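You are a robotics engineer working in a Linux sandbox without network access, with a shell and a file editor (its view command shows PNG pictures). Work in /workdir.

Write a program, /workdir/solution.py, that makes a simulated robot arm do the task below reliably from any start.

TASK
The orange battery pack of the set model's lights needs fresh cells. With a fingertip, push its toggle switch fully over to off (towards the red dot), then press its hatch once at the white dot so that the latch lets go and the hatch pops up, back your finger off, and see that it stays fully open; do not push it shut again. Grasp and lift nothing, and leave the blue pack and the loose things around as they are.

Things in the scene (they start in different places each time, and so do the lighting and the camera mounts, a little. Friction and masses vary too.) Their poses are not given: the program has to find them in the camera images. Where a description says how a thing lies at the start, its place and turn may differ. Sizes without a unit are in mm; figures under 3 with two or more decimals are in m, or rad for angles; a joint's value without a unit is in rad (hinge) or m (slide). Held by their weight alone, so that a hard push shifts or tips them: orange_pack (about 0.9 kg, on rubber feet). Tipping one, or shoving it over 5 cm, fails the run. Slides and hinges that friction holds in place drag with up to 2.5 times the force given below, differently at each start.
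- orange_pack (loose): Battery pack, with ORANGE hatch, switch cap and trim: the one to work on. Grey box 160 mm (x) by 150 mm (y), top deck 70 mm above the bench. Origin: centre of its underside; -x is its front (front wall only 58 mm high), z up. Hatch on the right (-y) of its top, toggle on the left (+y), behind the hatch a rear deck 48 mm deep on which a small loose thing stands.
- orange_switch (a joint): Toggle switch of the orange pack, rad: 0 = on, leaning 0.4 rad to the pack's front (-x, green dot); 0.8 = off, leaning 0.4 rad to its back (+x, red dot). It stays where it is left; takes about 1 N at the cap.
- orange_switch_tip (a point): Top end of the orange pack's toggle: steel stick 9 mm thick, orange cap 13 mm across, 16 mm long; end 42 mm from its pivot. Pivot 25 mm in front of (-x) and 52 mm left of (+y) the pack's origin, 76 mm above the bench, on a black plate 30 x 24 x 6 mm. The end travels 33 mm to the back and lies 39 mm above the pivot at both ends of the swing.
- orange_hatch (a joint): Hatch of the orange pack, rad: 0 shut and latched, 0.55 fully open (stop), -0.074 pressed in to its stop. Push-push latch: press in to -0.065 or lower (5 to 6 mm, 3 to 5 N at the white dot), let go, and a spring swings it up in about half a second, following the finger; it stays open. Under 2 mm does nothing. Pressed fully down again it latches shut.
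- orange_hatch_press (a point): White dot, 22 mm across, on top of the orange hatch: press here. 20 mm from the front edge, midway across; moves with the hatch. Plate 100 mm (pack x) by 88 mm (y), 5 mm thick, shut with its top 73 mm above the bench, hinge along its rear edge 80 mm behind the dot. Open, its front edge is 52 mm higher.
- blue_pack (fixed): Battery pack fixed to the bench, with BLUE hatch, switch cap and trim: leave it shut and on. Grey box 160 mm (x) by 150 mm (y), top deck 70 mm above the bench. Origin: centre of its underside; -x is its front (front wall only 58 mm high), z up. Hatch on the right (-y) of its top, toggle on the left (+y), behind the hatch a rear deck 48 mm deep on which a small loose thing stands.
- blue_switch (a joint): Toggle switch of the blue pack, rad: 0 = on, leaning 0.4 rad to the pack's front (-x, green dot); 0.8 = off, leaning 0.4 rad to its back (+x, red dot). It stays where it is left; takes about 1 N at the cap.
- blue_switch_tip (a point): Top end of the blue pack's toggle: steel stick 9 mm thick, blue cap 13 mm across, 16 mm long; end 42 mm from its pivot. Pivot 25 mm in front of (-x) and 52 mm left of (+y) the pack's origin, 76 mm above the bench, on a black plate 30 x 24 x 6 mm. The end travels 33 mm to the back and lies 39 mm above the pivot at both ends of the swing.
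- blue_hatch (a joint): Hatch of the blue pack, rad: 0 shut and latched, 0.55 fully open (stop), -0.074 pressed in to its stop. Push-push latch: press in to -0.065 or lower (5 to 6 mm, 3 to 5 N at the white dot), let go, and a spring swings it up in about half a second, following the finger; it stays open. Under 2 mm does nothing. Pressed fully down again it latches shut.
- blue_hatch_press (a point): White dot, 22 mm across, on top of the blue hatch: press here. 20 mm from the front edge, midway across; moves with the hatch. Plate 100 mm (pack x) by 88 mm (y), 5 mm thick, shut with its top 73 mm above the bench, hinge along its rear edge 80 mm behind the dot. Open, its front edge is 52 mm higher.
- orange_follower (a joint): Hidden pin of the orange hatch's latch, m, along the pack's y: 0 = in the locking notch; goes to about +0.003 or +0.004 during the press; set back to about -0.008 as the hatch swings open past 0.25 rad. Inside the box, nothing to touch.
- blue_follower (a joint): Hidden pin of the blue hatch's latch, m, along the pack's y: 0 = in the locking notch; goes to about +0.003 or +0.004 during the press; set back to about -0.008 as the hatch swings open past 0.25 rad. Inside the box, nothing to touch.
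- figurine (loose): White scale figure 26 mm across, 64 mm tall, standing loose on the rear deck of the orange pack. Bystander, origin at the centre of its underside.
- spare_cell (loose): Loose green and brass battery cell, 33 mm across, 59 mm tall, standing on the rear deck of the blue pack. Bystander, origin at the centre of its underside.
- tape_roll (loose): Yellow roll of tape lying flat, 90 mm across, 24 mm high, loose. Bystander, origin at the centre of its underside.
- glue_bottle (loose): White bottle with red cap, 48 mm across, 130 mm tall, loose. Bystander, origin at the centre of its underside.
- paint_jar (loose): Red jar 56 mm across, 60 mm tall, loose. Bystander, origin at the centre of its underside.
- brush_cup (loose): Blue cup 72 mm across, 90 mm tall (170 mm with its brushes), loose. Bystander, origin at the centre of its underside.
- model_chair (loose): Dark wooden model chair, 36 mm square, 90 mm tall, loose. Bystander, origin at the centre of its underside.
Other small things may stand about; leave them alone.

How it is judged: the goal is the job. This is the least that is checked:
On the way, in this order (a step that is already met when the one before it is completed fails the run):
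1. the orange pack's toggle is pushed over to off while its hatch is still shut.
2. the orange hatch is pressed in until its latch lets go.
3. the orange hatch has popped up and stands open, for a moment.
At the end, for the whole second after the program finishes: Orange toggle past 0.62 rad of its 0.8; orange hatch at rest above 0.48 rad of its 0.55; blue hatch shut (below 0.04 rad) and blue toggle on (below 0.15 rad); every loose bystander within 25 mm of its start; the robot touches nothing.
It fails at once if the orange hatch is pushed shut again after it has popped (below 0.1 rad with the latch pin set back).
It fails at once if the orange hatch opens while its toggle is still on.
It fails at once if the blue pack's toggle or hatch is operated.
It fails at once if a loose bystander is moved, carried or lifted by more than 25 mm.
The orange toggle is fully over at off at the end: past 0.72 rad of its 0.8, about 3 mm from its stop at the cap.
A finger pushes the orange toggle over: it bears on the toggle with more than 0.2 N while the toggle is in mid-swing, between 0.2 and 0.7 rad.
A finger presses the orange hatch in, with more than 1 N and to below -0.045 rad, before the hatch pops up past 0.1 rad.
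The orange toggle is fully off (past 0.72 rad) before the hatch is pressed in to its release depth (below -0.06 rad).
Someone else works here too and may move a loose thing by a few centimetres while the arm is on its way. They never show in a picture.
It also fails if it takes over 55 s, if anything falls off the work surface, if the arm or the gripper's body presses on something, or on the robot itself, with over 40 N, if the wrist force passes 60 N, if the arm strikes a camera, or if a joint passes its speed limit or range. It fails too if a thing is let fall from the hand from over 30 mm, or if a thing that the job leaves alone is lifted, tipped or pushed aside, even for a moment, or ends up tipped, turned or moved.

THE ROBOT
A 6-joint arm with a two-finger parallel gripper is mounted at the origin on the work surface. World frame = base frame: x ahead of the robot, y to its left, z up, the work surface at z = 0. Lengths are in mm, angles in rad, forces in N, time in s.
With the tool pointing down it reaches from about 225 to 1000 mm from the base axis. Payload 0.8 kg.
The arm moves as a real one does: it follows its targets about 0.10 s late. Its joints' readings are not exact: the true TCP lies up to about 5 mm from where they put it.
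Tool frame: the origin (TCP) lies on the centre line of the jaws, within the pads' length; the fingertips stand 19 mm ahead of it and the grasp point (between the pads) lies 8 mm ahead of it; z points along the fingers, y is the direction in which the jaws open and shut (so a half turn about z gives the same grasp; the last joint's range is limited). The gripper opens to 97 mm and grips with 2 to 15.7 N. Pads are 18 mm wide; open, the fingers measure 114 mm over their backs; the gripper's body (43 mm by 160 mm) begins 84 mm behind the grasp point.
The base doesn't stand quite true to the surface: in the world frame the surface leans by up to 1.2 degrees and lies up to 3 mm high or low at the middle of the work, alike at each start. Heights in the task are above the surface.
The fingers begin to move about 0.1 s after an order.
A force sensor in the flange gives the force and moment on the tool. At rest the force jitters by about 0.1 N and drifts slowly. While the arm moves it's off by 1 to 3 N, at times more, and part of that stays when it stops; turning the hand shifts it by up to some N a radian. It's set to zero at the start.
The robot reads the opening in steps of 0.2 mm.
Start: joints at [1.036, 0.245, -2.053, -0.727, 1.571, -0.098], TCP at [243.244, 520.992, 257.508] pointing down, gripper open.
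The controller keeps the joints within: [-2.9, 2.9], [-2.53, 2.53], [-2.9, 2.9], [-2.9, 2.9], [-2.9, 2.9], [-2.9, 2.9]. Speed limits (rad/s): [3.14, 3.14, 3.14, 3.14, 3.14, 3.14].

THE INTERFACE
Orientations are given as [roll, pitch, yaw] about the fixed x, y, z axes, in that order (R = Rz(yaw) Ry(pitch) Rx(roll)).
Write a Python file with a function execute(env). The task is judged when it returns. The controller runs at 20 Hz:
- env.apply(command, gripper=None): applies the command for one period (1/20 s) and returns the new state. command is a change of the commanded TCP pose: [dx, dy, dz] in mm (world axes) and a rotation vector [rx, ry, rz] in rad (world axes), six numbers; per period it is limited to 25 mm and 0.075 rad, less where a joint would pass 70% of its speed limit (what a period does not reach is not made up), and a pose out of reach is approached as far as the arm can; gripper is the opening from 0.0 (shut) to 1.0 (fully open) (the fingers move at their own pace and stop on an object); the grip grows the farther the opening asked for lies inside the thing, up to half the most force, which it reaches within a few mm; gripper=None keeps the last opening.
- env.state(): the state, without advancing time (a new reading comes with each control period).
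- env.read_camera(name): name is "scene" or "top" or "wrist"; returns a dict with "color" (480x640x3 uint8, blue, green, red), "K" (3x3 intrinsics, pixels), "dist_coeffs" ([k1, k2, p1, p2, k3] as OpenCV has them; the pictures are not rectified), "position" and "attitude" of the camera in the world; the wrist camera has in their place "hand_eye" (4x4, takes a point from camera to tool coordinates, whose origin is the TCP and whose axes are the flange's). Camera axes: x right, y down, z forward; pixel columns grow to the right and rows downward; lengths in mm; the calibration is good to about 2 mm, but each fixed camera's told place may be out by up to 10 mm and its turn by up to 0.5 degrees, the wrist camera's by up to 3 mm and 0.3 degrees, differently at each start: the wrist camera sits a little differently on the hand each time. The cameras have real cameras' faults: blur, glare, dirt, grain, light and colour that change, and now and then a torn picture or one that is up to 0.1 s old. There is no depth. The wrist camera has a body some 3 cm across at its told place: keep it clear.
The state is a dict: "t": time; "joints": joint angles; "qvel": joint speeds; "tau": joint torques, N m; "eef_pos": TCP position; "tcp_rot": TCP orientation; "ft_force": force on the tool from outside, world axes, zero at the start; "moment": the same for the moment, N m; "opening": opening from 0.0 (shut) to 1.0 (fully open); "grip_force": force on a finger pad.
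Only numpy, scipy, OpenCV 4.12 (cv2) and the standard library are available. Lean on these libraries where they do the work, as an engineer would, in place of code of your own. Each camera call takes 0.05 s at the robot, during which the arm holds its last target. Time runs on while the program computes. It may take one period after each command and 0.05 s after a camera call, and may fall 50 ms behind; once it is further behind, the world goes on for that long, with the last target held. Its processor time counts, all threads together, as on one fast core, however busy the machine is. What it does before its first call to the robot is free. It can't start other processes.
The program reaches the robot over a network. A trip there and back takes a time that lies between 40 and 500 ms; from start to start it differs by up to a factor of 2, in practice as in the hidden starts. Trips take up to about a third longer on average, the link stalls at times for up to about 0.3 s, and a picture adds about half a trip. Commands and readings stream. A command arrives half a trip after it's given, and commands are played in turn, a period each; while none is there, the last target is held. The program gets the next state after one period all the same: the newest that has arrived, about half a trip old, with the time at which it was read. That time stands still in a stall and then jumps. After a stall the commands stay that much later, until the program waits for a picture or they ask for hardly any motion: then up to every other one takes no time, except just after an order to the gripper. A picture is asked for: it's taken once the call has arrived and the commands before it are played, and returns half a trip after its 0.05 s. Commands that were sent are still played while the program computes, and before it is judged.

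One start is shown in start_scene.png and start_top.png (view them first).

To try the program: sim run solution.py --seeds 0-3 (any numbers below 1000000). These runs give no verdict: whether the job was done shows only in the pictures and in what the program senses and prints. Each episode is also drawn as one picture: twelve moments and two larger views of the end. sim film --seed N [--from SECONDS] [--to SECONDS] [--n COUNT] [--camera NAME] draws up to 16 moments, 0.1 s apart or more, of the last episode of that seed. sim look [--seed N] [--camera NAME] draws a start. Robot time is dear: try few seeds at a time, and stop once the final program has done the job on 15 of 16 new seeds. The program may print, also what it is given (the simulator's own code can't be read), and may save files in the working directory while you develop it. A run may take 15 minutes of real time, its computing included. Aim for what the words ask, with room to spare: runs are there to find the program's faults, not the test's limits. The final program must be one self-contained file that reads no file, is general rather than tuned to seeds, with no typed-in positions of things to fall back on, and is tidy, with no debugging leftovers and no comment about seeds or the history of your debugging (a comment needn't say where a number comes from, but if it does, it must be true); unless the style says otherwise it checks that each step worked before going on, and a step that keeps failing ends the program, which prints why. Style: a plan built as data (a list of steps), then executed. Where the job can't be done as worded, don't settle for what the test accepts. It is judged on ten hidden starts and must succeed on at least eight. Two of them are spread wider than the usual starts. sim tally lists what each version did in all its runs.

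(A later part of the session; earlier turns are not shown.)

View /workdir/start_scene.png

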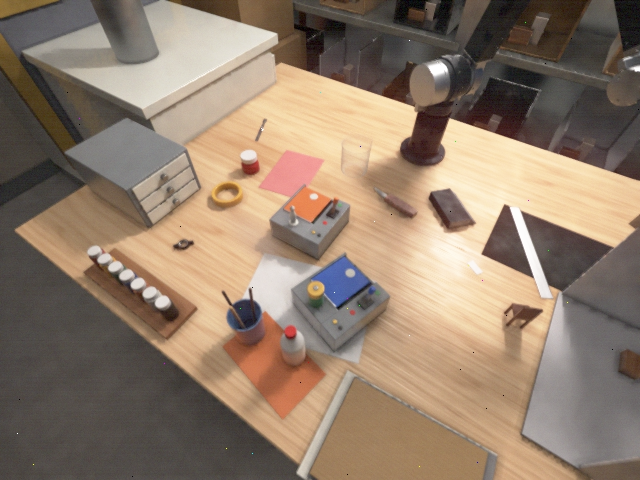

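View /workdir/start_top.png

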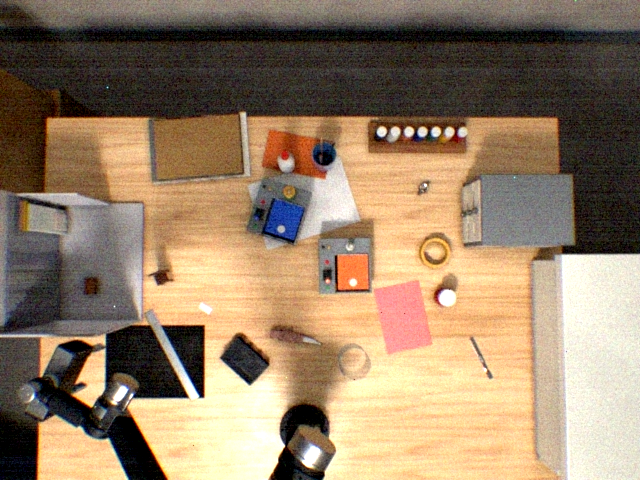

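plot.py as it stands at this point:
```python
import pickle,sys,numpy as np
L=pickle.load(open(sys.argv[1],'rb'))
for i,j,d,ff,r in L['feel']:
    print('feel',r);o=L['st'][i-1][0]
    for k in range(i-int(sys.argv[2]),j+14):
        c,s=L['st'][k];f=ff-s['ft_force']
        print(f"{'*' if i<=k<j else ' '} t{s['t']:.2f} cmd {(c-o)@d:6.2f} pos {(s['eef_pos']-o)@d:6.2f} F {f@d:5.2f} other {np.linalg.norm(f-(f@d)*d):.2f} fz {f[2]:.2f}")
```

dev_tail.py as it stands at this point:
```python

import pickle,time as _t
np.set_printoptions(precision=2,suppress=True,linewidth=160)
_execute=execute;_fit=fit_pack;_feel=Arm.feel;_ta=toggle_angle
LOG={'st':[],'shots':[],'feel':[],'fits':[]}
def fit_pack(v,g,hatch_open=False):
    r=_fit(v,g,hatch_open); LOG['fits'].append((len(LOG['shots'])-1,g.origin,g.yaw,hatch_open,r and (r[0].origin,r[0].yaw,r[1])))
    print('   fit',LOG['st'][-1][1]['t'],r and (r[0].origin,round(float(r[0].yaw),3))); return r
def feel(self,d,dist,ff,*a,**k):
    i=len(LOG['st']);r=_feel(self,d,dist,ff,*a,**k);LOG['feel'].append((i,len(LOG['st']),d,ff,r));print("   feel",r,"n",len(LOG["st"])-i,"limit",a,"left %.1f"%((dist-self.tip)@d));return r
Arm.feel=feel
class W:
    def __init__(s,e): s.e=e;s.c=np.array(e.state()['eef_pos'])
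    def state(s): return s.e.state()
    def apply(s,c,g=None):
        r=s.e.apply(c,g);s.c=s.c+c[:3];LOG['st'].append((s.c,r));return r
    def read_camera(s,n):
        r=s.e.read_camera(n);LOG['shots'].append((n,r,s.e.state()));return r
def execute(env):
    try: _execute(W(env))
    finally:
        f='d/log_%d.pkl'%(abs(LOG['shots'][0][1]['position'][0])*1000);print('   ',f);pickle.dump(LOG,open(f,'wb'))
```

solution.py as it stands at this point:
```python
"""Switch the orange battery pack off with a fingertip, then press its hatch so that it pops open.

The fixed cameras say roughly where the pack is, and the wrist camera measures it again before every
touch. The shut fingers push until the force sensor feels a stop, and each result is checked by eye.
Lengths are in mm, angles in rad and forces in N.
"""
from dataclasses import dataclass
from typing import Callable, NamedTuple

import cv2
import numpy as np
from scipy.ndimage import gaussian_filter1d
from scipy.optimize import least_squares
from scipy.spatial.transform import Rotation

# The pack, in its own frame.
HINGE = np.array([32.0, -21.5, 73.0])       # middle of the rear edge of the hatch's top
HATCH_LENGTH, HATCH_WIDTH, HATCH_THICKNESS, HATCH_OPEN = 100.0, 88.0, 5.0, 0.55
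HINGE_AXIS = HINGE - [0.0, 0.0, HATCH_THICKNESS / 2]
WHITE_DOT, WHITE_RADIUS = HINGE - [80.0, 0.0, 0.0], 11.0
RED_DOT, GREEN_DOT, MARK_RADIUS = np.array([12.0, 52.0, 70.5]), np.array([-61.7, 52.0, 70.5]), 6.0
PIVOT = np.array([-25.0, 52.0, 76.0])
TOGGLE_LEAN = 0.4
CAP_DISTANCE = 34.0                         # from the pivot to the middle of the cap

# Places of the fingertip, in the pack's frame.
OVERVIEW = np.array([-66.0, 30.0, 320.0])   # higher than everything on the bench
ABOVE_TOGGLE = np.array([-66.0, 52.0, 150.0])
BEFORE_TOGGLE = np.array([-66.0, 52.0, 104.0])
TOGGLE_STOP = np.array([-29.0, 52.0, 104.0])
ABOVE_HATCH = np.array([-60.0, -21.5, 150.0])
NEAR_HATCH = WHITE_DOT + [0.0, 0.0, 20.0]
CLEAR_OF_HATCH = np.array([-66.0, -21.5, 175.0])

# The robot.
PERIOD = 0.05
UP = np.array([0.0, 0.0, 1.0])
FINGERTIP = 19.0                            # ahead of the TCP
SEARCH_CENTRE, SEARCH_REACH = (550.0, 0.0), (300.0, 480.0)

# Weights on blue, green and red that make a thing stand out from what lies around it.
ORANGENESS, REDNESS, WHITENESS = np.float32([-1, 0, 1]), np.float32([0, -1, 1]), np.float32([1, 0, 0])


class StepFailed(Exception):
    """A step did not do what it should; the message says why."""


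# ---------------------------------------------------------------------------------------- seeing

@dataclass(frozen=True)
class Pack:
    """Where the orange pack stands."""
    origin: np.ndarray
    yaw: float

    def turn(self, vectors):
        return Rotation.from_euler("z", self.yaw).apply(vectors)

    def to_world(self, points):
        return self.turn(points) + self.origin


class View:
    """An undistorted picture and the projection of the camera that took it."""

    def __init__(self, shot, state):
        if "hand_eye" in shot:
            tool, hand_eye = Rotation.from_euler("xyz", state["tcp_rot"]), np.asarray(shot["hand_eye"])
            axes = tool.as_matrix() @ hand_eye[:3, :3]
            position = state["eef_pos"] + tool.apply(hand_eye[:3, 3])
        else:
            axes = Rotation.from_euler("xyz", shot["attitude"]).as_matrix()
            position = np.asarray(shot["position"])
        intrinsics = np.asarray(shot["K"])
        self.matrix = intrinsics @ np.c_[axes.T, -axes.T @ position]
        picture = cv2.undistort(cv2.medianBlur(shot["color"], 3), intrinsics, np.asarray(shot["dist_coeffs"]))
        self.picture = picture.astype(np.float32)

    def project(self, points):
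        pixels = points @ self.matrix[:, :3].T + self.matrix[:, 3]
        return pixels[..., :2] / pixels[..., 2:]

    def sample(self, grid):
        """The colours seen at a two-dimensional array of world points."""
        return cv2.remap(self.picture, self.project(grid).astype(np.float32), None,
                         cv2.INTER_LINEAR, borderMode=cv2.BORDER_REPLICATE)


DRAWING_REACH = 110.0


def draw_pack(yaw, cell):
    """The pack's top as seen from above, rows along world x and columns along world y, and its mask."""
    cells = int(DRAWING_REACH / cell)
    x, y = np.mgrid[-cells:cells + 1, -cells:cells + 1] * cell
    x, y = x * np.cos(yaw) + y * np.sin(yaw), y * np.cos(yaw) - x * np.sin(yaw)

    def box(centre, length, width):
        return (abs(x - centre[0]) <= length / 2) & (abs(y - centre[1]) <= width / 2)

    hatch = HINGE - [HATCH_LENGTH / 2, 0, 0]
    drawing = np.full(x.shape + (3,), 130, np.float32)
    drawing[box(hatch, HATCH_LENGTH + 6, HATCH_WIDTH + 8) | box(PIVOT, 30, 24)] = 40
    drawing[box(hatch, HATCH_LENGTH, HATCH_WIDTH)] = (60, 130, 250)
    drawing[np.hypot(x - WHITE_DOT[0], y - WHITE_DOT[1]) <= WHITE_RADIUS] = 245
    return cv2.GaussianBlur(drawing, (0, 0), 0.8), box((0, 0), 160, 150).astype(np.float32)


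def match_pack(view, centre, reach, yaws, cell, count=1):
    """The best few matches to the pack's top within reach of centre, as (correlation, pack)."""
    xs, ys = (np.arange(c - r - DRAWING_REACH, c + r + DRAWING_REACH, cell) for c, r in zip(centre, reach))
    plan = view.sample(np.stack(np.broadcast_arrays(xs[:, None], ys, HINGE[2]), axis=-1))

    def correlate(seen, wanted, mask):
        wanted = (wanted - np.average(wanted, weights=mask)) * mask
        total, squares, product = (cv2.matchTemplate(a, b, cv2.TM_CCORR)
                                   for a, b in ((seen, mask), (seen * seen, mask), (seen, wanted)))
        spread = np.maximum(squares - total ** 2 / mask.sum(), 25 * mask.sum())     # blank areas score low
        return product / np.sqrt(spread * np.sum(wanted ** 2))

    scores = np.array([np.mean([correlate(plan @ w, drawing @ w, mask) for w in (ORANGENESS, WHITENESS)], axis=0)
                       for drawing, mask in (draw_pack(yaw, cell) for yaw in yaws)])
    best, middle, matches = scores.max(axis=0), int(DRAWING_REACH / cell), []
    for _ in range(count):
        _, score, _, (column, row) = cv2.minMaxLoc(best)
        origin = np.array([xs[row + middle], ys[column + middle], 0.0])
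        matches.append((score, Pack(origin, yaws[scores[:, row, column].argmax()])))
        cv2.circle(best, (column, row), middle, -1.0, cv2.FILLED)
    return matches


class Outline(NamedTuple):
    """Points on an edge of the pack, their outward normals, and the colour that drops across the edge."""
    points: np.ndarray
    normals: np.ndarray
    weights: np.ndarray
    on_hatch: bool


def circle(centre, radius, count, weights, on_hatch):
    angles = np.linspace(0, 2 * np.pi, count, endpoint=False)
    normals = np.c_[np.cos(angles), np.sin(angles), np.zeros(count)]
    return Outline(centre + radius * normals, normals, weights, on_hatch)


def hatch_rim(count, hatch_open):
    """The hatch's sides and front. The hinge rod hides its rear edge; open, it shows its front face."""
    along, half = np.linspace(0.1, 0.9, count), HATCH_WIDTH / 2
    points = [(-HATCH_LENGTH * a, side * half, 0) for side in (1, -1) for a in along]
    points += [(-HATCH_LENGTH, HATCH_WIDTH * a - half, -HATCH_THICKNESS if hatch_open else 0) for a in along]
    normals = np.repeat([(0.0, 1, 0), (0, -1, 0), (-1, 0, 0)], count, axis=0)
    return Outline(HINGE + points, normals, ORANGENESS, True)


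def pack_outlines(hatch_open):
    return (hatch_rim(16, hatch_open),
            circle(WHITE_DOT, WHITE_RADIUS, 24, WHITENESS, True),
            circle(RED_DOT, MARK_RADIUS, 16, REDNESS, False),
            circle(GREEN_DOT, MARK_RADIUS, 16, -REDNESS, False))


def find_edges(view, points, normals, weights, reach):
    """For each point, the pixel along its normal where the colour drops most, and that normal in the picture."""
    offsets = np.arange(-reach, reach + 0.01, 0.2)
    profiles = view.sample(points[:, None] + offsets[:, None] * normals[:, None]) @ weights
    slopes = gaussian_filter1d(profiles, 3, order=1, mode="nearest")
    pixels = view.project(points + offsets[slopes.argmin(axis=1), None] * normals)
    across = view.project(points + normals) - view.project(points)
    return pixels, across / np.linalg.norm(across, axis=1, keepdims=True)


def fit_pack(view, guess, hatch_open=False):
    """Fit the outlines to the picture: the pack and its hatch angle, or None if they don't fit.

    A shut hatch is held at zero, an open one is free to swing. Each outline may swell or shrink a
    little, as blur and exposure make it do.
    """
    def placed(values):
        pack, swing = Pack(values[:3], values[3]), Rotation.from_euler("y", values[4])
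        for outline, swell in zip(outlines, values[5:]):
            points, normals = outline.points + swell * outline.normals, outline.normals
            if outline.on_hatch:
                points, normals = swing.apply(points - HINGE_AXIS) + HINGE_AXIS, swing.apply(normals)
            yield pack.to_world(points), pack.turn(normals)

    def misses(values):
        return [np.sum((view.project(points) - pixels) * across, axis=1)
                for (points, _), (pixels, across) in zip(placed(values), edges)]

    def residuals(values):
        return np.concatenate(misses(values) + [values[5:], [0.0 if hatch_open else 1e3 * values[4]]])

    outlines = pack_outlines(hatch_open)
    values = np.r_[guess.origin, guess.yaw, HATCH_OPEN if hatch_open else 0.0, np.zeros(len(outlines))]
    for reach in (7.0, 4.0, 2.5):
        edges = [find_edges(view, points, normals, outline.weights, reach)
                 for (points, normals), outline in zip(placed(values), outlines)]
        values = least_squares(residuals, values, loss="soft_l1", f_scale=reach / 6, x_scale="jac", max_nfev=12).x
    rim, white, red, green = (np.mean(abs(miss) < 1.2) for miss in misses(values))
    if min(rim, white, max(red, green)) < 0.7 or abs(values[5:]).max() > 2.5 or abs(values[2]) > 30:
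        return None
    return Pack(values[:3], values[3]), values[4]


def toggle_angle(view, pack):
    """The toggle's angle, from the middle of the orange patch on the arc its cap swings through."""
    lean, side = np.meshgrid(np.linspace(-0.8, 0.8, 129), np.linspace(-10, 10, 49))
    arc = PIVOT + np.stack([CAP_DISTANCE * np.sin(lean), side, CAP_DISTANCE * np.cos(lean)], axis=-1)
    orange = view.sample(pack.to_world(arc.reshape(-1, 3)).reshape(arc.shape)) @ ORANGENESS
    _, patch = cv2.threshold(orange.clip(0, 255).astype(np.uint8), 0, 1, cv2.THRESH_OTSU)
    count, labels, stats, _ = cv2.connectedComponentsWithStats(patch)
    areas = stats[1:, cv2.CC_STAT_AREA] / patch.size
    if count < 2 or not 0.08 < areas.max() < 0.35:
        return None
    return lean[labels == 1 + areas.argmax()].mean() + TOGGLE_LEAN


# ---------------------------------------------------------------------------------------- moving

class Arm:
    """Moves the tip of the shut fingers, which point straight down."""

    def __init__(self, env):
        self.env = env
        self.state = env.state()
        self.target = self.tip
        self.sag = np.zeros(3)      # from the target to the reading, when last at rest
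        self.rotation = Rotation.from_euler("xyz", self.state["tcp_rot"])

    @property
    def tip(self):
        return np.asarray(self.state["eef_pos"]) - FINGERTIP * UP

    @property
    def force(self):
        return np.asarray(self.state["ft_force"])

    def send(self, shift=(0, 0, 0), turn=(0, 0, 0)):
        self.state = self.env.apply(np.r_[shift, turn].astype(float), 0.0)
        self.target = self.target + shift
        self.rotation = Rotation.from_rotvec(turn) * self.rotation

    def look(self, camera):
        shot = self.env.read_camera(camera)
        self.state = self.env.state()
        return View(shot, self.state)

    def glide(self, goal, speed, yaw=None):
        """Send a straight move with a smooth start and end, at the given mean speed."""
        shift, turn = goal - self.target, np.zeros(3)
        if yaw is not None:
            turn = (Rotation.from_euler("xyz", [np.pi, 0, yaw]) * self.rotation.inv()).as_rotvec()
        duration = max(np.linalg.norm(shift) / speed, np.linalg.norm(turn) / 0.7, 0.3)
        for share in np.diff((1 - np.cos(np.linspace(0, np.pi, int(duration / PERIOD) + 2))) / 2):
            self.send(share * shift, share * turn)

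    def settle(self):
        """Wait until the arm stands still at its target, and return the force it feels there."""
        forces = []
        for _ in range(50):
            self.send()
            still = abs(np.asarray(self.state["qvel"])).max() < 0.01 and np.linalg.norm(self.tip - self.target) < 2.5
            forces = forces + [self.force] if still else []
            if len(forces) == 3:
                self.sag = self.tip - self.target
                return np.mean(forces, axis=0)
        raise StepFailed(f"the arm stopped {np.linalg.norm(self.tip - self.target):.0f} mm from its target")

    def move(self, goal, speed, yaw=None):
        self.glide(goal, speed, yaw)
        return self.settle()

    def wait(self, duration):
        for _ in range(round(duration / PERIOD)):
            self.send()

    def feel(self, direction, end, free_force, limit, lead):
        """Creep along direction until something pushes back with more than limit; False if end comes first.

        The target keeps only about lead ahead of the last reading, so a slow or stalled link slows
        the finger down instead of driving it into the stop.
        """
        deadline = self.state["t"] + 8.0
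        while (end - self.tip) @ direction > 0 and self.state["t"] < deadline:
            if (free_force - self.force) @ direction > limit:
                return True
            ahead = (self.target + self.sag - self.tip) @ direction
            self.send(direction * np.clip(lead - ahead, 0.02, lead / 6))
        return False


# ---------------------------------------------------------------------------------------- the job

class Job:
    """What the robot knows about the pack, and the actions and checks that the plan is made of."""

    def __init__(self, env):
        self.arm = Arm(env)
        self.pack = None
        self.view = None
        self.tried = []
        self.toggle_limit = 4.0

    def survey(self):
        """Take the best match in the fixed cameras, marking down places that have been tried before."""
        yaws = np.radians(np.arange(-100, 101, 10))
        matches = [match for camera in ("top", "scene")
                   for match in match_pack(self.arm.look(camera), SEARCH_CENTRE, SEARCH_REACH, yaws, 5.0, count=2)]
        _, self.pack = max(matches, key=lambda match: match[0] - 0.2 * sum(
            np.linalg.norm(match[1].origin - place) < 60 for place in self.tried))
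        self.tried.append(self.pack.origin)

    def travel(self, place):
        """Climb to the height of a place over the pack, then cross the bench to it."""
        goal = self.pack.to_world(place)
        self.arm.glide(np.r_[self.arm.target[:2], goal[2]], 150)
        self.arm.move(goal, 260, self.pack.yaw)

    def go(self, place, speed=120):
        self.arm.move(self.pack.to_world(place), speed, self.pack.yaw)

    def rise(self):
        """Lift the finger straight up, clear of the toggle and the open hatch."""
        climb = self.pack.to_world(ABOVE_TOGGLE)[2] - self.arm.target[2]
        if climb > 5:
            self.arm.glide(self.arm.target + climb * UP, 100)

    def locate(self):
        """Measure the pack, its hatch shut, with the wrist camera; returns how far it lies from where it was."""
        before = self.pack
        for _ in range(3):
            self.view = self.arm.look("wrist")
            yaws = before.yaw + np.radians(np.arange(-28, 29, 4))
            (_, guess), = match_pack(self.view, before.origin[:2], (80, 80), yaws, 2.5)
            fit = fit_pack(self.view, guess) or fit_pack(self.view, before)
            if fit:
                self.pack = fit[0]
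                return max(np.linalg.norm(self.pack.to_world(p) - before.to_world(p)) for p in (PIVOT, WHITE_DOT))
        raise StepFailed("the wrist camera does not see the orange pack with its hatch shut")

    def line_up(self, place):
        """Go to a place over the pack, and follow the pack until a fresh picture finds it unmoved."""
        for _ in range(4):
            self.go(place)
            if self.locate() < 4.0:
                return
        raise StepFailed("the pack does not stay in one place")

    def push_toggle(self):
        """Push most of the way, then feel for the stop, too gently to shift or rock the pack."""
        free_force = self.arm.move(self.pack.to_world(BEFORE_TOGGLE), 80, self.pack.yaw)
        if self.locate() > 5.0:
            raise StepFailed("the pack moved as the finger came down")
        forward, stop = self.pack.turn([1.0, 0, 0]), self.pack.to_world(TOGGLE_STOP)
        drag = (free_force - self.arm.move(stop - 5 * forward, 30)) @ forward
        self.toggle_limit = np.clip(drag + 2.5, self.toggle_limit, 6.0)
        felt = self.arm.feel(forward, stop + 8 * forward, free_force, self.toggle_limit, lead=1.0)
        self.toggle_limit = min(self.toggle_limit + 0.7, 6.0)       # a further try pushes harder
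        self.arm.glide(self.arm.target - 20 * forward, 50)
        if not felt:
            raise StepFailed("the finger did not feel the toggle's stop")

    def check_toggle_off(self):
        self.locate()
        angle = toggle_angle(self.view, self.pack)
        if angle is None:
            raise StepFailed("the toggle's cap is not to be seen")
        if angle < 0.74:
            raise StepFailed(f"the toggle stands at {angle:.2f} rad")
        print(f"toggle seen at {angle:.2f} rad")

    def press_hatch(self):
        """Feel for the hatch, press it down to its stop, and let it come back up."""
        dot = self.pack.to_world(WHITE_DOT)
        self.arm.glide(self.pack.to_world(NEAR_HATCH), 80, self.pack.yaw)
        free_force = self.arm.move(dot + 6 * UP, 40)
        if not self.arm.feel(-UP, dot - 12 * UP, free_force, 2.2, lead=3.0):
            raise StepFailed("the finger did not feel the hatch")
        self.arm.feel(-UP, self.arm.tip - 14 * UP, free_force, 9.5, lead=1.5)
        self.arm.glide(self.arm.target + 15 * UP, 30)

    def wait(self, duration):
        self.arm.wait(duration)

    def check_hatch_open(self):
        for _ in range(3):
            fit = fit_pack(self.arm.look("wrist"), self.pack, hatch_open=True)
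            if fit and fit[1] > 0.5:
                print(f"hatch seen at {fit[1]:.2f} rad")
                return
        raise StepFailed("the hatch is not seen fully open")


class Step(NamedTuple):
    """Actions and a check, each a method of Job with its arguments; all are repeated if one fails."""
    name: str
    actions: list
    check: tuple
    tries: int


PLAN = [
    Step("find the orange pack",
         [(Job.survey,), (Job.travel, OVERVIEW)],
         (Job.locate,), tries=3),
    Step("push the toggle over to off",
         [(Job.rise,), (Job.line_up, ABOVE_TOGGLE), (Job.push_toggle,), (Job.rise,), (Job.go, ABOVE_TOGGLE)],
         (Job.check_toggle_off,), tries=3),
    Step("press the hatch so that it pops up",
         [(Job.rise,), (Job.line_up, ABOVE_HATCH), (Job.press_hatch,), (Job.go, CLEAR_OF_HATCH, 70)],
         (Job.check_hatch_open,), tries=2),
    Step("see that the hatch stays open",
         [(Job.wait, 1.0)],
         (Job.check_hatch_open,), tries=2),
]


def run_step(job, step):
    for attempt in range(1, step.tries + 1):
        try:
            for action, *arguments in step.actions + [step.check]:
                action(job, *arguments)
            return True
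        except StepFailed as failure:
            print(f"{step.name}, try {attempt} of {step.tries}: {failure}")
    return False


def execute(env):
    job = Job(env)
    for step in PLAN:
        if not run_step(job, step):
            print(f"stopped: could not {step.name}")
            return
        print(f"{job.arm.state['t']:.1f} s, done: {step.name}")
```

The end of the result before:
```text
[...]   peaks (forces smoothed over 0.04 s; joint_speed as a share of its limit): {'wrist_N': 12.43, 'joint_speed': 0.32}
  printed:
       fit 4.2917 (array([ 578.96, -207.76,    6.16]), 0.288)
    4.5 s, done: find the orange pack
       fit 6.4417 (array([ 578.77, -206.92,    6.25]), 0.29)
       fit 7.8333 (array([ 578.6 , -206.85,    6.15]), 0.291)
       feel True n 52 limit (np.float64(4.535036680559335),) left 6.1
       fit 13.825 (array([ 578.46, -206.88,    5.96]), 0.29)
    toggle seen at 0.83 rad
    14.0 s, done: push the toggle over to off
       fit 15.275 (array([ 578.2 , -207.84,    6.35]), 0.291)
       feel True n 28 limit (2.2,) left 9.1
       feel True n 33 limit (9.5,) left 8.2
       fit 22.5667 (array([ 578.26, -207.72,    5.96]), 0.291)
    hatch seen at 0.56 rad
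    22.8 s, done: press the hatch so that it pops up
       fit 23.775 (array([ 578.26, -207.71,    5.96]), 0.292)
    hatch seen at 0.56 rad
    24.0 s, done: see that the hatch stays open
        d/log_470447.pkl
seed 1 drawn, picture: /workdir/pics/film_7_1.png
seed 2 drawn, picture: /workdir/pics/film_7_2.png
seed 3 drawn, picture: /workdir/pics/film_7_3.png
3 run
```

```bash
cd /workdir; for f in 442188 470447; do python3 plot.py d/log_$f.pkl 0 | awk '/feel/{n++} n==1{a[++i]=$0} n==3{b[++j]=$0} END{for(k=i-26;k<=i;k++)print a[k]; print ""; for(k=j-24;k<=j;k+=2)print b[k]; print "--"}'; done
cat > t5.py <<'E'
import sys,pickle,glob,collections
exec(open('solution.py').read())
rng=np.random.default_rng(0)
def dirt(i):
    m=np.zeros(i.shape[:2],'f4')
    for _ in range(4): cv2.circle(m,(int(rng.uniform(250,500)),int(rng.uniform(80,280))),int(rng.uniform(8,25)),.7,-1)
    m=cv2.GaussianBlur(m,(0,0),5)[...,None];return i*(1-m)+50*m
def tear(i):
    i=i.copy();r=int(rng.uniform(100,260));i[r:]=np.roll(i[r:],int(rng.uniform(5,30)),1);return i
F=dict(none=lambda i:i,g17=lambda i:i*1.7,g25=lambda i:i*2.5,dark=lambda i:i*.3+rng.normal(0,6,i.shape),haze=lambda i:i*.35+140,blur=lambda i:cv2.GaussianBlur(i,(0,0),2.5),noise=lambda i:i+rng.normal(0,20,i.shape),dirt=dirt,tear=tear,warm=lambda i:i*[.6,.95,1.3],cold=lambda i:i*[1.35,1,.75])
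S=collections.defaultdict(list)
for f in sorted(glob.glob('d/log_*'))[:int(sys.argv[1])]:
  L=pickle.load(open(f,'rb'));seen=set()
  for i,o,y,op,r in L['fits']:
    if not r or i in seen: continue
    seen.add(i);n,c,s=L['shots'][i];ref=Pack(r[0],r[1]);a0=toggle_angle(View(c,s),ref)
    for k,g in F.items():
        v=View({**c,'color':g(c['color'].astype('f4')).clip(0,255).astype('u1')},s)
        if op: q=fit_pack(v,Pack(o,y),True); wrong=fit_pack(v,match_pack(v,o[:2],(80,80),y+np.radians(np.arange(-28,29,4)),2.5)[0][1])
        else:
            gs=match_pack(v,o[:2]+rng.uniform(-30,30,2),(80,80),y+rng.uniform(-.1,.1)+np.radians(np.arange(-28,29,4)),2.5)[0][1]
            q=fit_pack(v,gs);wrong=fit_pack(v,ref,True);wrong=wrong and wrong[1]>.5
        a=q and toggle_angle(v,q[0])
        S[k].append((q is None,bool(wrong),*(abs(q[0].to_world(PIVOT)-ref.to_world(PIVOT)) if q else [0]*3),abs(q[1]-r[2]) if q else 0,q is not None and a is None,abs(a-a0) if a is not None and a0 and a0>.5 and not op else 0))
for k,v in S.items():
    v=np.array(v,float);print(f'{k:6} n{len(v)} fail {v[:,0].sum():.0f} wrongstate {v[:,1].sum():.0f} maxerr',v[:,2:6].max(0).round(2),'nocap',v[:,6].sum(),'tog',v[:,7].max().round(3))
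E
python3 t5.py 4
```

```text
* t11.69 cmd   6.83 pos   6.33 F  1.51 other 1.36 fz 0.06
* t11.76 cmd   6.99 pos   6.55 F  1.13 other 1.25 fz 0.04
* t11.80 cmd   7.16 pos   6.67 F  1.54 other 1.37 fz 0.19
* t11.85 cmd   7.33 pos   6.81 F  1.64 other 1.63 fz -0.18
* t11.89 cmd   7.47 pos   6.91 F  1.30 other 1.47 fz 0.10
* t11.93 cmd   7.57 pos   6.98 F  1.46 other 1.56 fz 0.07
* t12.01 cmd   7.65 pos   7.12 F  1.97 other 2.08 fz -0.15
* t12.05 cmd   7.78 pos   7.18 F  2.53 other 2.03 fz -0.37
* t12.11 cmd   7.84 pos   7.25 F  3.07 other 2.20 fz -0.50
* t12.16 cmd   7.92 pos   7.32 F  3.07 other 2.08 fz -0.84
* t12.19 cmd   7.98 pos   7.35 F  3.50 other 2.09 fz -0.96
* t12.25 cmd   8.01 pos   7.42 F  3.74 other 2.15 fz -1.09
* t12.31 cmd   8.08 pos   7.47 F  4.30 other 2.32 fz -1.34
  t12.36 cmd   7.32 pos   7.58 F  3.74 other 1.95 fz -1.13
  t12.39 cmd   5.15 pos   7.75 F  4.75 other 1.85 fz -1.47
  t12.44 cmd   1.90 pos   7.86 F  4.43 other 2.23 fz -1.88
  t12.49 cmd  -1.92 pos   7.95 F  4.37 other 2.07 fz -1.90
  t12.54 cmd  -5.75 pos   7.95 F  4.45 other 1.77 fz -1.57
  t12.61 cmd  -8.99 pos   7.95 F  4.34 other 1.93 fz -1.81
  t12.65 cmd -11.16 pos   7.77 F  2.31 other 2.48 fz -2.11
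  t12.70 cmd -11.92 pos   6.33 F -0.72 other 1.15 fz -1.09
  t12.76 cmd -11.92 pos   1.57 F  0.42 other 0.91 fz -0.91
  t12.79 cmd -11.92 pos  -1.53 F -0.10 other 0.41 fz 0.16
  t12.84 cmd -11.92 pos  -5.66 F -1.05 other 0.41 fz 0.07
  t12.89 cmd -11.92 pos  -8.52 F -1.10 other 0.62 fz 0.62
  t12.94 cmd -11.92 pos  -9.97 F -0.92 other 0.76 fz 0.53
  t12.99 cmd -11.92 pos -10.18 F -1.63 other 1.30 fz 0.07

* t19.82 cmd   3.38 pos   1.71 F  3.28 other 2.54 fz -3.28
* t19.93 cmd   3.77 pos   2.08 F  3.33 other 2.69 fz -3.33
* t19.99 cmd   4.12 pos   2.30 F  3.24 other 2.65 fz -3.24
* t20.12 cmd   4.44 pos   2.68 F  7.06 other 4.76 fz -7.06
* t20.23 cmd   4.62 pos   2.80 F  9.32 other 5.59 fz -9.32
* t20.32 cmd   4.72 pos   2.88 F 10.24 other 6.57 fz -10.24
  t20.43 cmd   3.53 pos   2.99 F 12.00 other 7.14 fz -12.00
  t20.52 cmd   0.33 pos   3.01 F 12.58 other 7.41 fz -12.58
  t20.62 cmd  -3.85 pos   3.01 F 12.31 other 7.52 fz -12.31
  t20.73 cmd  -7.69 pos   2.81 F  8.85 other 1.43 fz -8.85
  t20.83 cmd  -9.98 pos   1.28 F  1.89 other 2.84 fz -1.89
  t20.92 cmd -10.57 pos  -1.97 F  0.81 other 2.05 fz -0.81
  t21.02 cmd -12.83 pos  -6.66 F  1.21 other 1.89 fz -1.21
--
* t11.57 cmd   5.82 pos   5.44 F  2.39 other 0.81 fz 0.81
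* t11.63 cmd   5.99 pos   5.65 F  2.30 other 0.68 fz 0.64
* t11.68 cmd   6.16 pos   5.78 F  2.39 other 1.00 fz 0.91
* t11.73 cmd   6.32 pos   5.96 F  2.19 other 1.17 fz 1.15
* t11.78 cmd   6.49 pos   6.11 F  2.71 other 1.18 fz 1.11
* t11.83 cmd   6.66 pos   6.28 F  2.48 other 1.04 fz 0.97
* t11.87 cmd   6.82 pos   6.42 F  1.93 other 1.15 fz 1.11
* t11.93 cmd   6.98 pos   6.56 F  2.16 other 0.97 fz 0.93
* t11.97 cmd   7.12 pos   6.62 F  2.78 other 0.90 fz 0.88
* t12.03 cmd   7.18 pos   6.68 F  3.37 other 0.60 fz 0.56
* t12.08 cmd   7.24 pos   6.76 F  3.73 other 0.36 fz 0.33
* t12.13 cmd   7.32 pos   6.83 F  3.87 other 0.23 fz 0.20
* t12.18 cmd   7.39 pos   6.88 F  4.56 other 0.16 fz -0.09
  t12.22 cmd   6.79 pos   6.92 F  4.74 other 0.16 fz -0.16
  t12.28 cmd   5.05 pos   6.97 F  4.93 other 0.29 fz -0.20
  t12.33 cmd   2.39 pos   7.01 F  5.07 other 0.24 fz -0.14
  t12.37 cmd  -0.87 pos   7.01 F  5.26 other 0.45 fz -0.35
  t12.43 cmd  -4.35 pos   7.01 F  5.15 other 0.14 fz -0.10
  t12.47 cmd  -7.61 pos   7.01 F  5.32 other 0.49 fz -0.29
  t12.53 cmd -10.27 pos   6.70 F  2.35 other 1.07 fz -0.99
  t12.57 cmd -12.01 pos   5.92 F -0.79 other 0.34 fz -0.14
  t12.62 cmd -12.61 pos   2.07 F  0.16 other 0.85 fz 0.66
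  t12.67 cmd -12.61 pos  -1.36 F  0.04 other 0.46 fz 0.15
  t12.72 cmd -12.61 pos  -5.73 F -0.44 other 0.84 fz 0.28
  t12.78 cmd -12.61 pos  -8.81 F  0.67 other 0.61 fz 0.17
  t12.82 cmd -12.61 pos  -9.89 F  0.66 other 0.78 fz 0.61
  t12.86 cmd -12.61 pos -10.52 F  0.52 other 1.46 fz 1.30

* t19.71 cmd   3.56 pos   2.05 F  3.59 other 2.59 fz -3.59
* t19.79 cmd   3.86 pos   2.35 F  3.84 other 2.47 fz -3.84
* t19.92 cmd   4.28 pos   2.76 F  4.91 other 3.27 fz -4.91
* t20.01 cmd   4.52 pos   2.87 F  6.85 other 4.38 fz -6.85
* t20.11 cmd   4.61 pos   2.99 F  8.48 other 5.92 fz -8.48
* t20.22 cmd   4.71 pos   3.06 F  9.78 other 6.63 fz -9.78
  t20.31 cmd   3.52 pos   3.07 F 10.34 other 7.02 fz -10.34
  t20.42 cmd   0.32 pos   3.09 F 10.13 other 6.99 fz -10.13
  t20.52 cmd  -3.86 pos   3.08 F 10.41 other 7.21 fz -10.41
  t20.62 cmd  -7.70 pos   2.88 F  5.91 other 1.80 fz -5.91
  t20.72 cmd  -9.99 pos   1.10 F  1.93 other 2.05 fz -1.93
  t20.82 cmd -10.58 pos  -3.21 F  1.22 other 2.16 fz -1.22
  t20.92 cmd -12.84 pos  -7.17 F  1.79 other 2.35 fz -1.79
--
none   n26 fail 0 wrongstate 0 maxerr [0.04 0.04 0.13 0.  ] nocap 0.0 tog 0.001
g17    n26 fail 4 wrongstate 0 maxerr [0.29 0.18 0.56 0.  ] nocap 0.0 tog 0.076
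g25    n26 fail 6 wrongstate 0 maxerr [0.27 0.21 1.31 0.01] nocap 0.0 tog 0.076
dark   n26 fail 1 wrongstate 0 maxerr [0.43 0.41 2.69 0.02] nocap 0.0 tog 0.078
haze   n26 fail 0 wrongstate 0 maxerr [0.09 0.08 0.28 0.  ] nocap 0.0 tog 0.003
blur   n26 fail 0 wrongstate 0 maxerr [0.39 0.11 1.04 0.01] nocap 0.0 tog 0.025
noise  n26 fail 0 wrongstate 0 maxerr [0.39 0.56 1.26 0.02] nocap 0.0 tog 0.049
dirt   n26 fail 0 wrongstate 0 maxerr [0.12 0.08 0.65 0.  ] nocap 0.0 tog 0.005
tear   n26 fail 18 wrongstate 0 maxerr [7.890e+00 3.313e+01 3.010e+00 3.000e-02] nocap 0.0 tog 0.011
warm   n26 fail 0 wrongstate 0 maxerr [0.11 0.18 0.82 0.  ] nocap 3.0 tog 0.034
cold   n26 fail 3 wrongstate 0 maxerr [0.2  0.14 1.86 0.01] nocap 1.0 tog 0.099
```

```bash
cd /workdir; cat > t6.py <<'E'
import sys,pickle,glob
src=open('solution.py').read().replace("    if min(rim, white","    D.append((rim,white,red,green,values[5:].round(1)))\n    if min(rim, white").replace("    count, labels, stats","    P.append((view.sample(pack.to_world(arc.reshape(-1, 3)).reshape(arc.shape)),patch))\n    count, labels, stats")
D=[];P=[];exec(src)
exec(open('t5.py').read().split("S=coll")[0].split("read())")[1])
rows=[]
for f in sorted(glob.glob('d/log_*'))[:4]:
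  L=pickle.load(open(f,'rb'));row=[]
  for i,o,y,op,r in L['fits']:
    if not r: continue
    n,c,s=L['shots'][i];ref=Pack(r[0],r[1])
    for k in ('none','g17','g25','dark','warm','cold'):
        v=View({**c,'color':F[k](c['color'].astype('f4')).clip(0,255).astype('u1')},s)
        if fit_pack(v,ref,op) is None: print(f,i,k,np.round(D[-1][:4],2),D[-1][4])
        if i==5:
            a=toggle_angle(v,ref);im=np.vstack([P[-1][0],np.dstack([P[-1][1]*200]*3)]).astype('u1');im=cv2.resize(im,None,fx=2,fy=2)
            cv2.putText(im,f'{k} {a and round(a,2)}',(2,190),0,.6,(0,255,0),1);row.append(im)
  rows.append(np.hstack(row))
cv2.imwrite('m.png',np.vstack(rows))
E
python3 t6.py
```

View /workdir/m.png

```text
d/log_442188.pkl 2 cold [0.98 0.71 1.   1.  ] [ 4.9  0.1 -0.2 -0.3]
d/log_442188.pkl 3 cold [0.48 0.83 0.75 0.88] [ 2.2  0.  -0.3 -0.2]
d/log_456802.pkl 2 g25 [1. 1. 1. 1.] [ 1.8  1.6 -1.2 -2.6]
d/log_465785.pkl 2 g17 [0.98 1.   1.   1.  ] [  1.1   1.7  -1.3 -13.3]
d/log_465785.pkl 2 g25 [0.79 1.   1.   1.  ] [  1.5 -13.4 -13.4 -13.4]
d/log_465785.pkl 3 g17 [0.94 1.   1.   0.75] [ 0.6  1.3 -0.8 -2.6]
d/log_465785.pkl 3 g25 [0.6 1.  1.  1. ] [  0.5 -13.4 -13.5 -13.5]
d/log_465785.pkl 4 g25 [0.77 1.   1.   1.  ] [  0.3 -13.4  -0.7 -13.4]
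d/log_465785.pkl 5 g17 [0.9 1.  1.  1. ] [  0.6   1.2  -0.7 -13.4]
d/log_465785.pkl 5 g25 [0.6  1.   0.88 1.  ] [  0.7 -13.4 -13.2 -13.4]
d/log_465785.pkl 6 g17 [0.98 1.   1.   1.  ] [  0.6   1.5  -0.9 -13.4]
d/log_465785.pkl 6 g25 [0.98 1.   1.   1.  ] [  1.1 -13.4 -13.4 -13.4]
d/log_470447.pkl 4 dark [0.65 1.   1.   0.56] [-0.   0.2 -0.2 -0.4]
```

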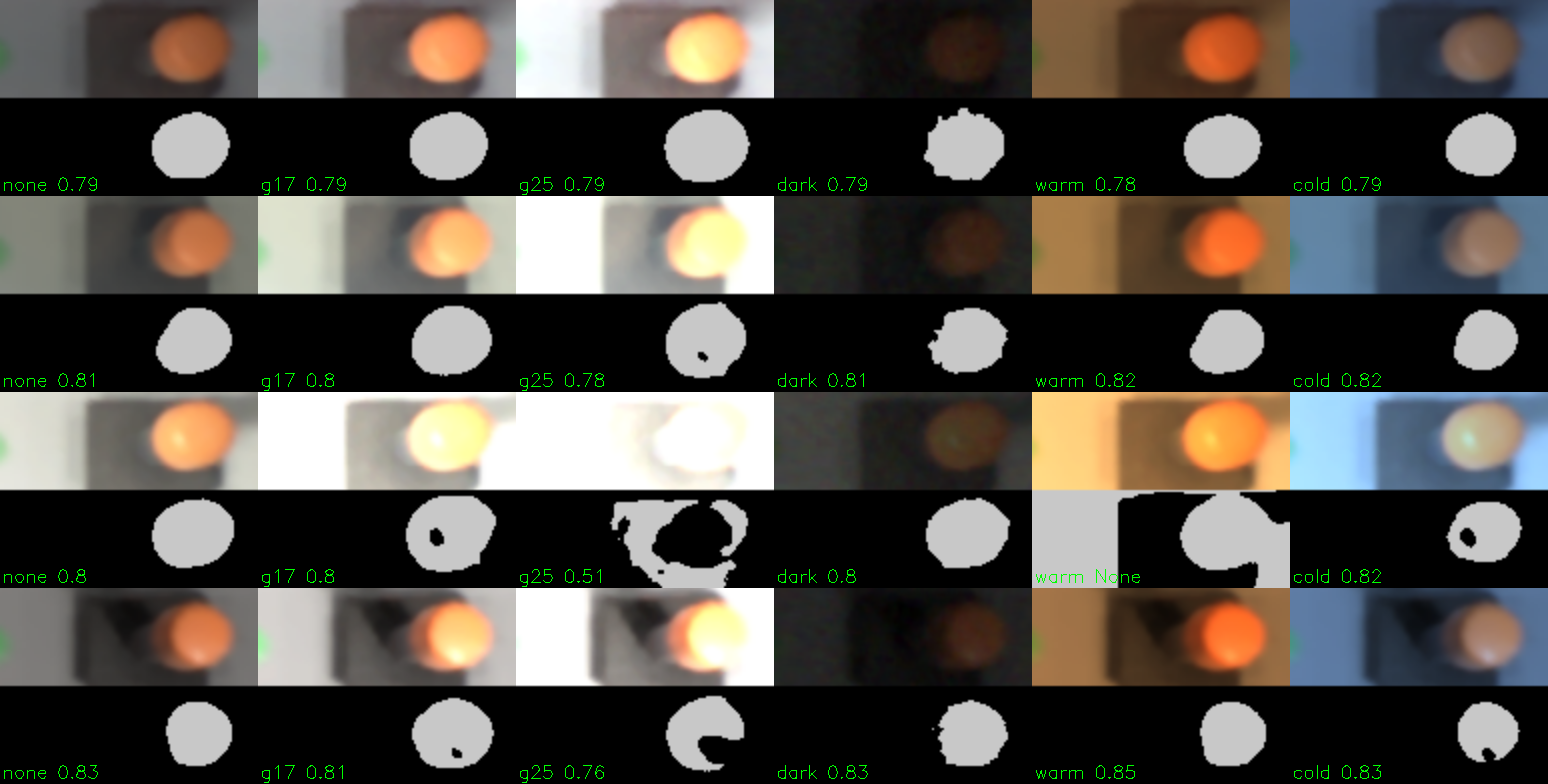

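```bash
cd /workdir; python3 - <<'E'
s=open('solution.py').read()
def R(a,b):
    global s
    assert s.count(a)==1,a
    s=s.replace(a,b)
R('''    rim, white, red, green = (np.mean(abs(miss) < 1.2) for miss in misses(values))
    if min(rim, white, max(red, green)) < 0.7 or abs(values[5:]).max() > 2.5 or abs(values[2]) > 30:
''','''    rim, white, red, green = (np.mean(abs(miss) < 1.2) > 0.65 and abs(swell) < 2.5
                              for miss, swell in zip(misses(values), values[5:]))
    if not (rim and white and (red or green)) or abs(values[2]) > 30:
''')
a=s.index("    orange = view.sample(");b=s.index("# ---------------------------------------------------------------------------------------- moving")
s=s[:a]+'''    colours = view.sample(pack.to_world(arc.reshape(-1, 3)).reshape(arc.shape))
    grey = np.median(colours, axis=(0, 1)) + 1      # most of the arc shows the deck and the switch plate
    orange = (colours * grey.mean() / grey) @ ORANGENESS
    _, patch = cv2.threshold(orange.clip(0, 255).astype(np.uint8), 0, 1, cv2.THRESH_OTSU)
    contours, _ = cv2.findContours(patch, cv2.RETR_EXTERNAL, cv2.CHAIN_APPROX_SIMPLE)
    if not contours:
        return None
    cap = cv2.moments(cv2.convexHull(max(contours, key=cv2.contourArea)))
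    if not 0.08 < cap["m00"] / patch.size < 0.35:
        return None
    return np.interp(cap["m10"] / cap["m00"], np.arange(lean.shape[1]), lean[0]) + TOGGLE_LEAN


'''+s[b:]
R("BEFORE_TOGGLE = np.array([-66.0, 52.0, 104.0])","BEFORE_TOGGLE = np.array([-66.0, 52.0, 103.0])")
R("TOGGLE_STOP = np.array([-29.0, 52.0, 104.0])","TOGGLE_STOP = np.array([-27.0, 52.0, 103.0])")
R("stop - 5 * forward","stop - 6 * forward")
R('''        self.locate()
        angle = toggle_angle(self.view, self.pack)
        if angle is None:
            raise StepFailed("the toggle's cap is not to be seen")
        if angle < 0.74:
            raise StepFailed(f"the toggle stands at {angle:.2f} rad")
        print(f"toggle seen at {angle:.2f} rad")
''','''        for _ in range(2):
            self.locate()
            angle = toggle_angle(self.view, self.pack)
            if angle is not None and angle > 0.75:
                print(f"toggle seen at {angle:.2f} rad")
                return
        raise StepFailed("the toggle's cap is not seen" if angle is None else f"the toggle stands at {angle:.2f} rad")
''')
open('solution.py','w').write(s)
E
sed -i 's/if min(rim, white/if not (rim and white/g' t4.py t6.py
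python3 t5.py 4
for s in $(seq 1 48); do f=$(sim look --seed $s --camera wrist | awk '{print $2}'); cp $f d/wrist_$s.png; done
python3 -c "
import cv2,numpy as np
im=[cv2.resize(cv2.imread(f'd/wrist_{i}.png'),(240,180),interpolation=cv2.INTER_AREA) for i in range(1,49)]
cv2.imwrite('m.png',np.vstack([np.hstack(im[i:i+8]) for i in range(0,48,8)]))"
```

View /workdir/m.png

```text
none   n26 fail 0 wrongstate 0 maxerr [0.04 0.04 0.13 0.  ] nocap 0.0 tog 0.001
g17    n26 fail 0 wrongstate 0 maxerr [0.3  0.29 2.47 0.  ] nocap 2.0 tog 0.031
g25    n26 fail 5 wrongstate 0 maxerr [0.27 0.29 1.31 0.01] nocap 4.0 tog 0.114
dark   n26 fail 0 wrongstate 0 maxerr [0.43 0.41 2.69 0.02] nocap 0.0 tog 0.022
haze   n26 fail 0 wrongstate 0 maxerr [0.09 0.08 0.28 0.  ] nocap 0.0 tog 0.18
blur   n26 fail 0 wrongstate 0 maxerr [0.39 0.11 1.04 0.01] nocap 0.0 tog 0.17
noise  n26 fail 0 wrongstate 0 maxerr [0.39 0.56 1.26 0.02] nocap 0.0 tog 0.021
dirt   n26 fail 0 wrongstate 0 maxerr [0.12 0.08 0.65 0.  ] nocap 0.0 tog 0.005
tear   n26 fail 17 wrongstate 0 maxerr [7.890e+00 3.313e+01 3.010e+00 3.000e-02] nocap 0.0 tog 0.012
warm   n26 fail 0 wrongstate 0 maxerr [0.11 0.18 0.82 0.  ] nocap 2.0 tog 0.049
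cold   n26 fail 1 wrongstate 0 maxerr [0.22 0.32 1.86 0.01] nocap 0.0 tog 0.003
```

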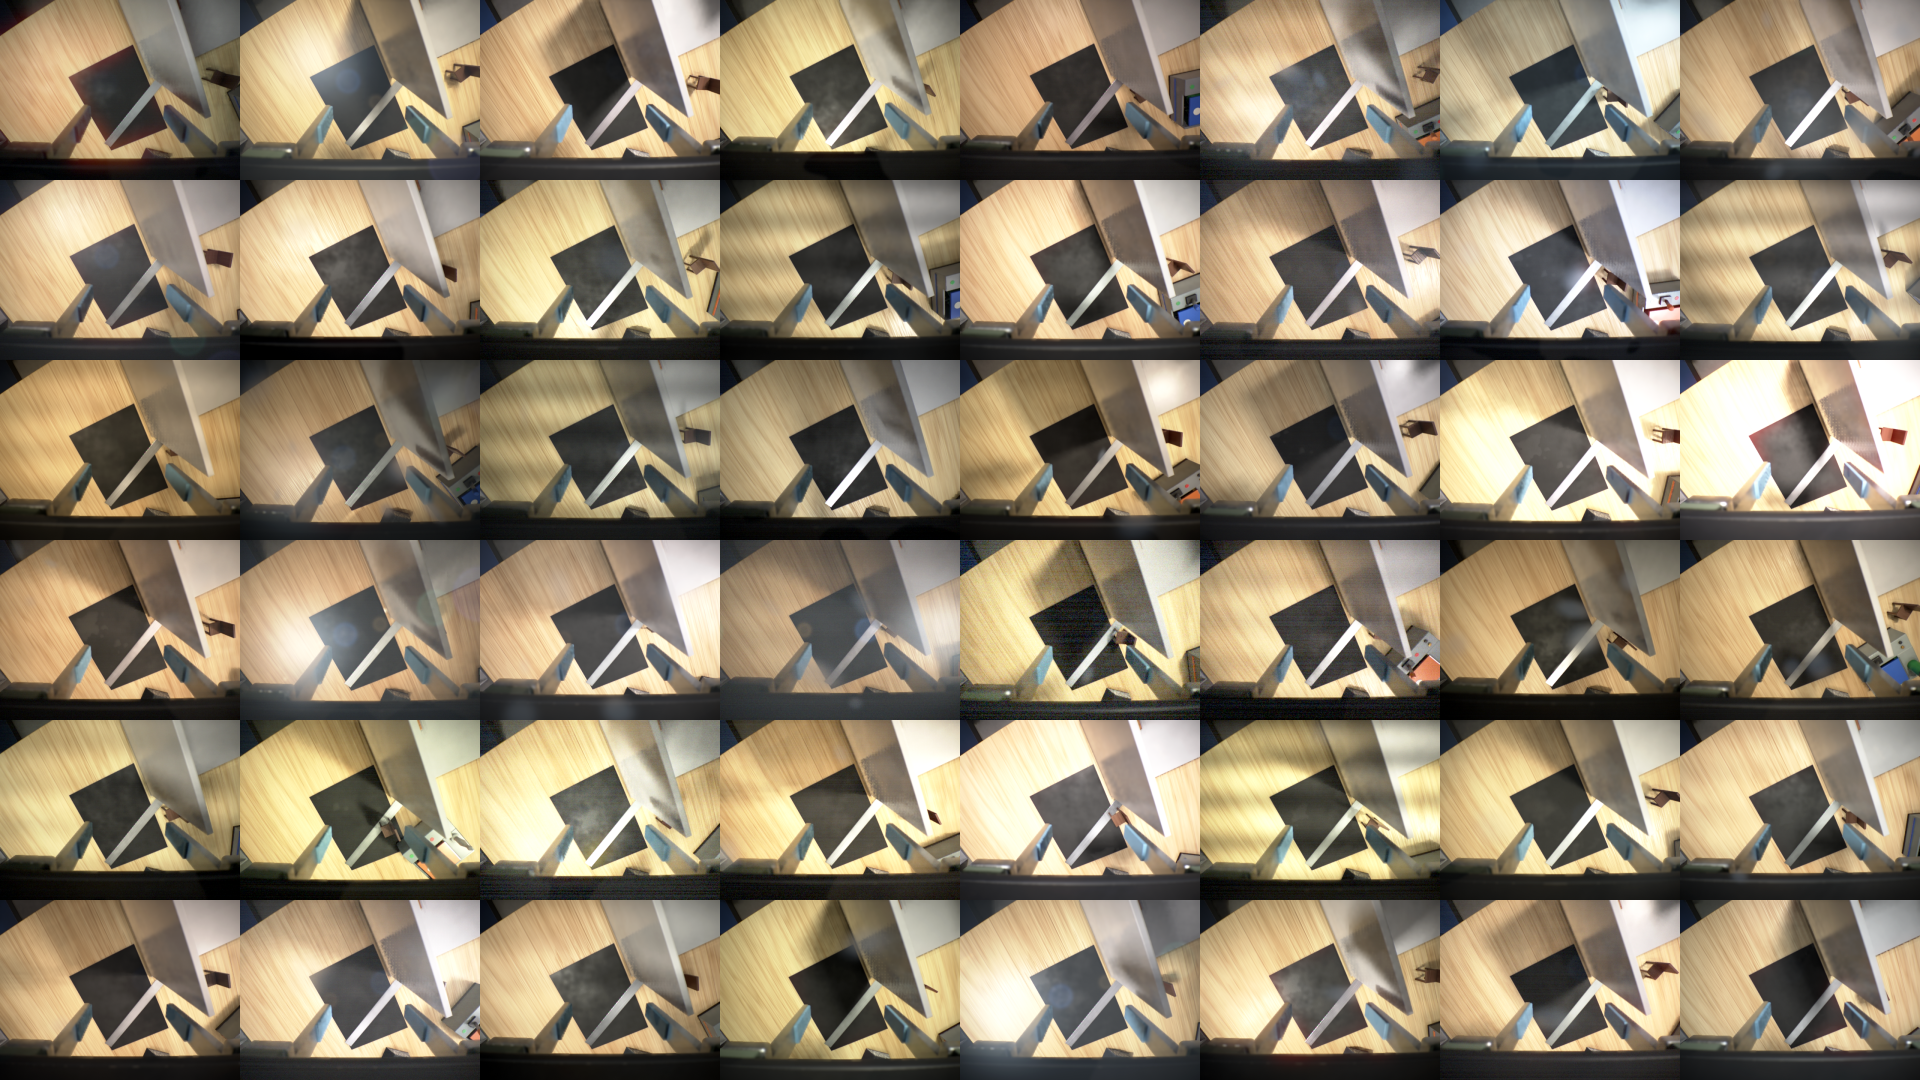

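```bash
cd /workdir; sed -i 's/a0>.5 and not op else/i==5 else/; s/q is not None and a is None,/q is not None and a is None and i==5,/' t5.py; python3 t5.py 4 | cut -c1-8,50-; sed -i 's/^_execute=execute;/_sv=Job.survey\ndef sv(j):\n    _sv(j);print("   survey",j.pack.origin,round(j.pack.yaw,2))\nPLAN[0].actions[0]=(sv,)\n_execute=execute;/' dev_tail.py; cat solution.py dev_tail.py > dev.py; for s in 15 24 34; do sim run dev.py --seeds $s; done
```

```text
none   n0.13 0.  ] nocap 0.0 tog 0.001
g17    n2.47 0.  ] nocap 0.0 tog 0.031
g25    n1.31 0.01] nocap 0.0 tog 0.114
dark   n2.69 0.02] nocap 0.0 tog 0.022
haze   n0.28 0.  ] nocap 0.0 tog 0.008
blur   n1.04 0.01] nocap 0.0 tog 0.009
noise  n1.26 0.02] nocap 0.0 tog 0.021
dirt   n0.65 0.  ] nocap 0.0 tog 0.005
tear   n 3.313e+01 3.010e+00 3.000e-02] nocap 0.0 tog 0.0
warm   n0.82 0.  ] nocap 0.0 tog 0.049
cold   n1.86 0.01] nocap 0.0 tog 0.003
seed 15: ran (24.28 s, 0.64 s of it while the program computed)
  peaks (forces smoothed over 0.04 s; joint_speed as a share of its limit): {'wrist_N': 13.56, 'joint_speed': 0.22}
  printed:
       survey [465. 250.   0.] -0.35
       fit 3.3833 (array([471.33, 252.4 ,   9.67]), -0.313)
    3.7 s, done: find the orange pack
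       fit 5.6083 (array([471.15, 251.36,   7.91]), -0.314)
       fit 7.1417 (array([471.11, 251.14,   7.82]), -0.313)
       feel True n 47 limit (np.float64(4.318336814812507),) left 9.3
       fit 12.8917 (array([470.91, 251.24,   7.77]), -0.315)
    toggle seen at 0.82 rad
    13.1 s, done: push the toggle over to off
       fit 14.2667 (array([471.14, 250.83,   9.86]), -0.31)
       feel True n 30 limit (2.2,) left 7.4
       feel True n 30 limit (9.5,) left 8.1
       fit 21.4917 (array([471.22, 250.77,  11.03]), -0.306)
    hatch seen at 0.57 rad
    21.7 s, done: press the hatch so that it pops up
       fit 22.675 (array([471.25, 250.76,  11.07]), -0.306)
    hatch seen at 0.57 rad
    22.9 s, done: see that the hatch stays open
        d/log_454660.pkl
seed 15 drawn, picture: /workdir/pics/film_8_15.png
1 run
seed 24: ran (23.17 s, 0.67 s of it while the program computed)
  peaks (forces smoothed over 0.04 s; joint_speed as a share of its limit): {'wrist_N': 15.71, 'joint_speed': 0.27}
  printed:
       survey [645. -90.   0.] 0.0
       fit 3.9833 (array([655.34, -94.83,   6.71]), 0.015)
    4.3 s, done: find the orange pack
       fit 6.1917 (array([654.3 , -94.71,   5.84]), 0.018)
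       fit 7.725 (array([654.05, -94.82,   5.46]), 0.017)
       feel True n 18 limit (np.float64(4.0),) left 12.9
       fit 12.0917 (array([654.15, -94.84,   5.5 ]), 0.016)
    toggle seen at 0.78 rad
    12.4 s, done: push the toggle over to off
       fit 13.6833 (array([653.59, -95.55,   6.69]), 0.018)
       feel True n 23 limit (2.2,) left 10.9
       feel True n 25 limit (9.5,) left 8.3
       fit 20.3333 (array([653.94, -95.51,   6.92]), 0.021)
    hatch seen at 0.55 rad
    20.6 s, done: press the hatch so that it pops up
       fit 21.575 (array([653.95, -95.51,   6.87]), 0.022)
    hatch seen at 0.55 rad
    21.8 s, done: see that the hatch stays open
        d/log_465388.pkl
seed 24 drawn, picture: /workdir/pics/film_9_24.png
1 run
seed 34: ran (25.78 s, 0.63 s of it while the program computed)
  peaks (forces smoothed over 0.04 s; joint_speed as a share of its limit): {'wrist_N': 13.9, 'joint_speed': 0.2}
  printed:
       survey [375. 290.   0.] 0.35
       fit 2.6333 (array([380.84, 298.45,   7.47]), 0.373)
    3.0 s, done: find the orange pack
       fit 5.1167 (array([380.22, 298.87,   6.73]), 0.374)
       fit 6.6083 (array([379.97, 298.9 ,   6.47]), 0.375)
       feel True n 60 limit (np.float64(4.9849792766964125),) left 6.5
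       fit 13.275 (array([380.21, 298.81,   6.41]), 0.374)
    toggle seen at 0.79 rad
    13.6 s, done: push the toggle over to off
       fit 14.85 (array([380.29, 297.81,   6.86]), 0.377)
       feel True n 36 limit (2.2,) left 9.3
       feel True n 34 limit (9.5,) left 8.0
       fit 22.8667 (array([380.38, 297.94,   6.58]), 0.377)
    hatch seen at 0.55 rad
    23.1 s, done: press the hatch so that it pops up
       fit 24.125 (array([380.58, 298.06,   6.79]), 0.377)
    hatch seen at 0.55 rad
    24.4 s, done: see that the hatch stays open
        d/log_452327.pkl
seed 34 drawn, picture: /workdir/pics/film_10_34.png
1 run
```

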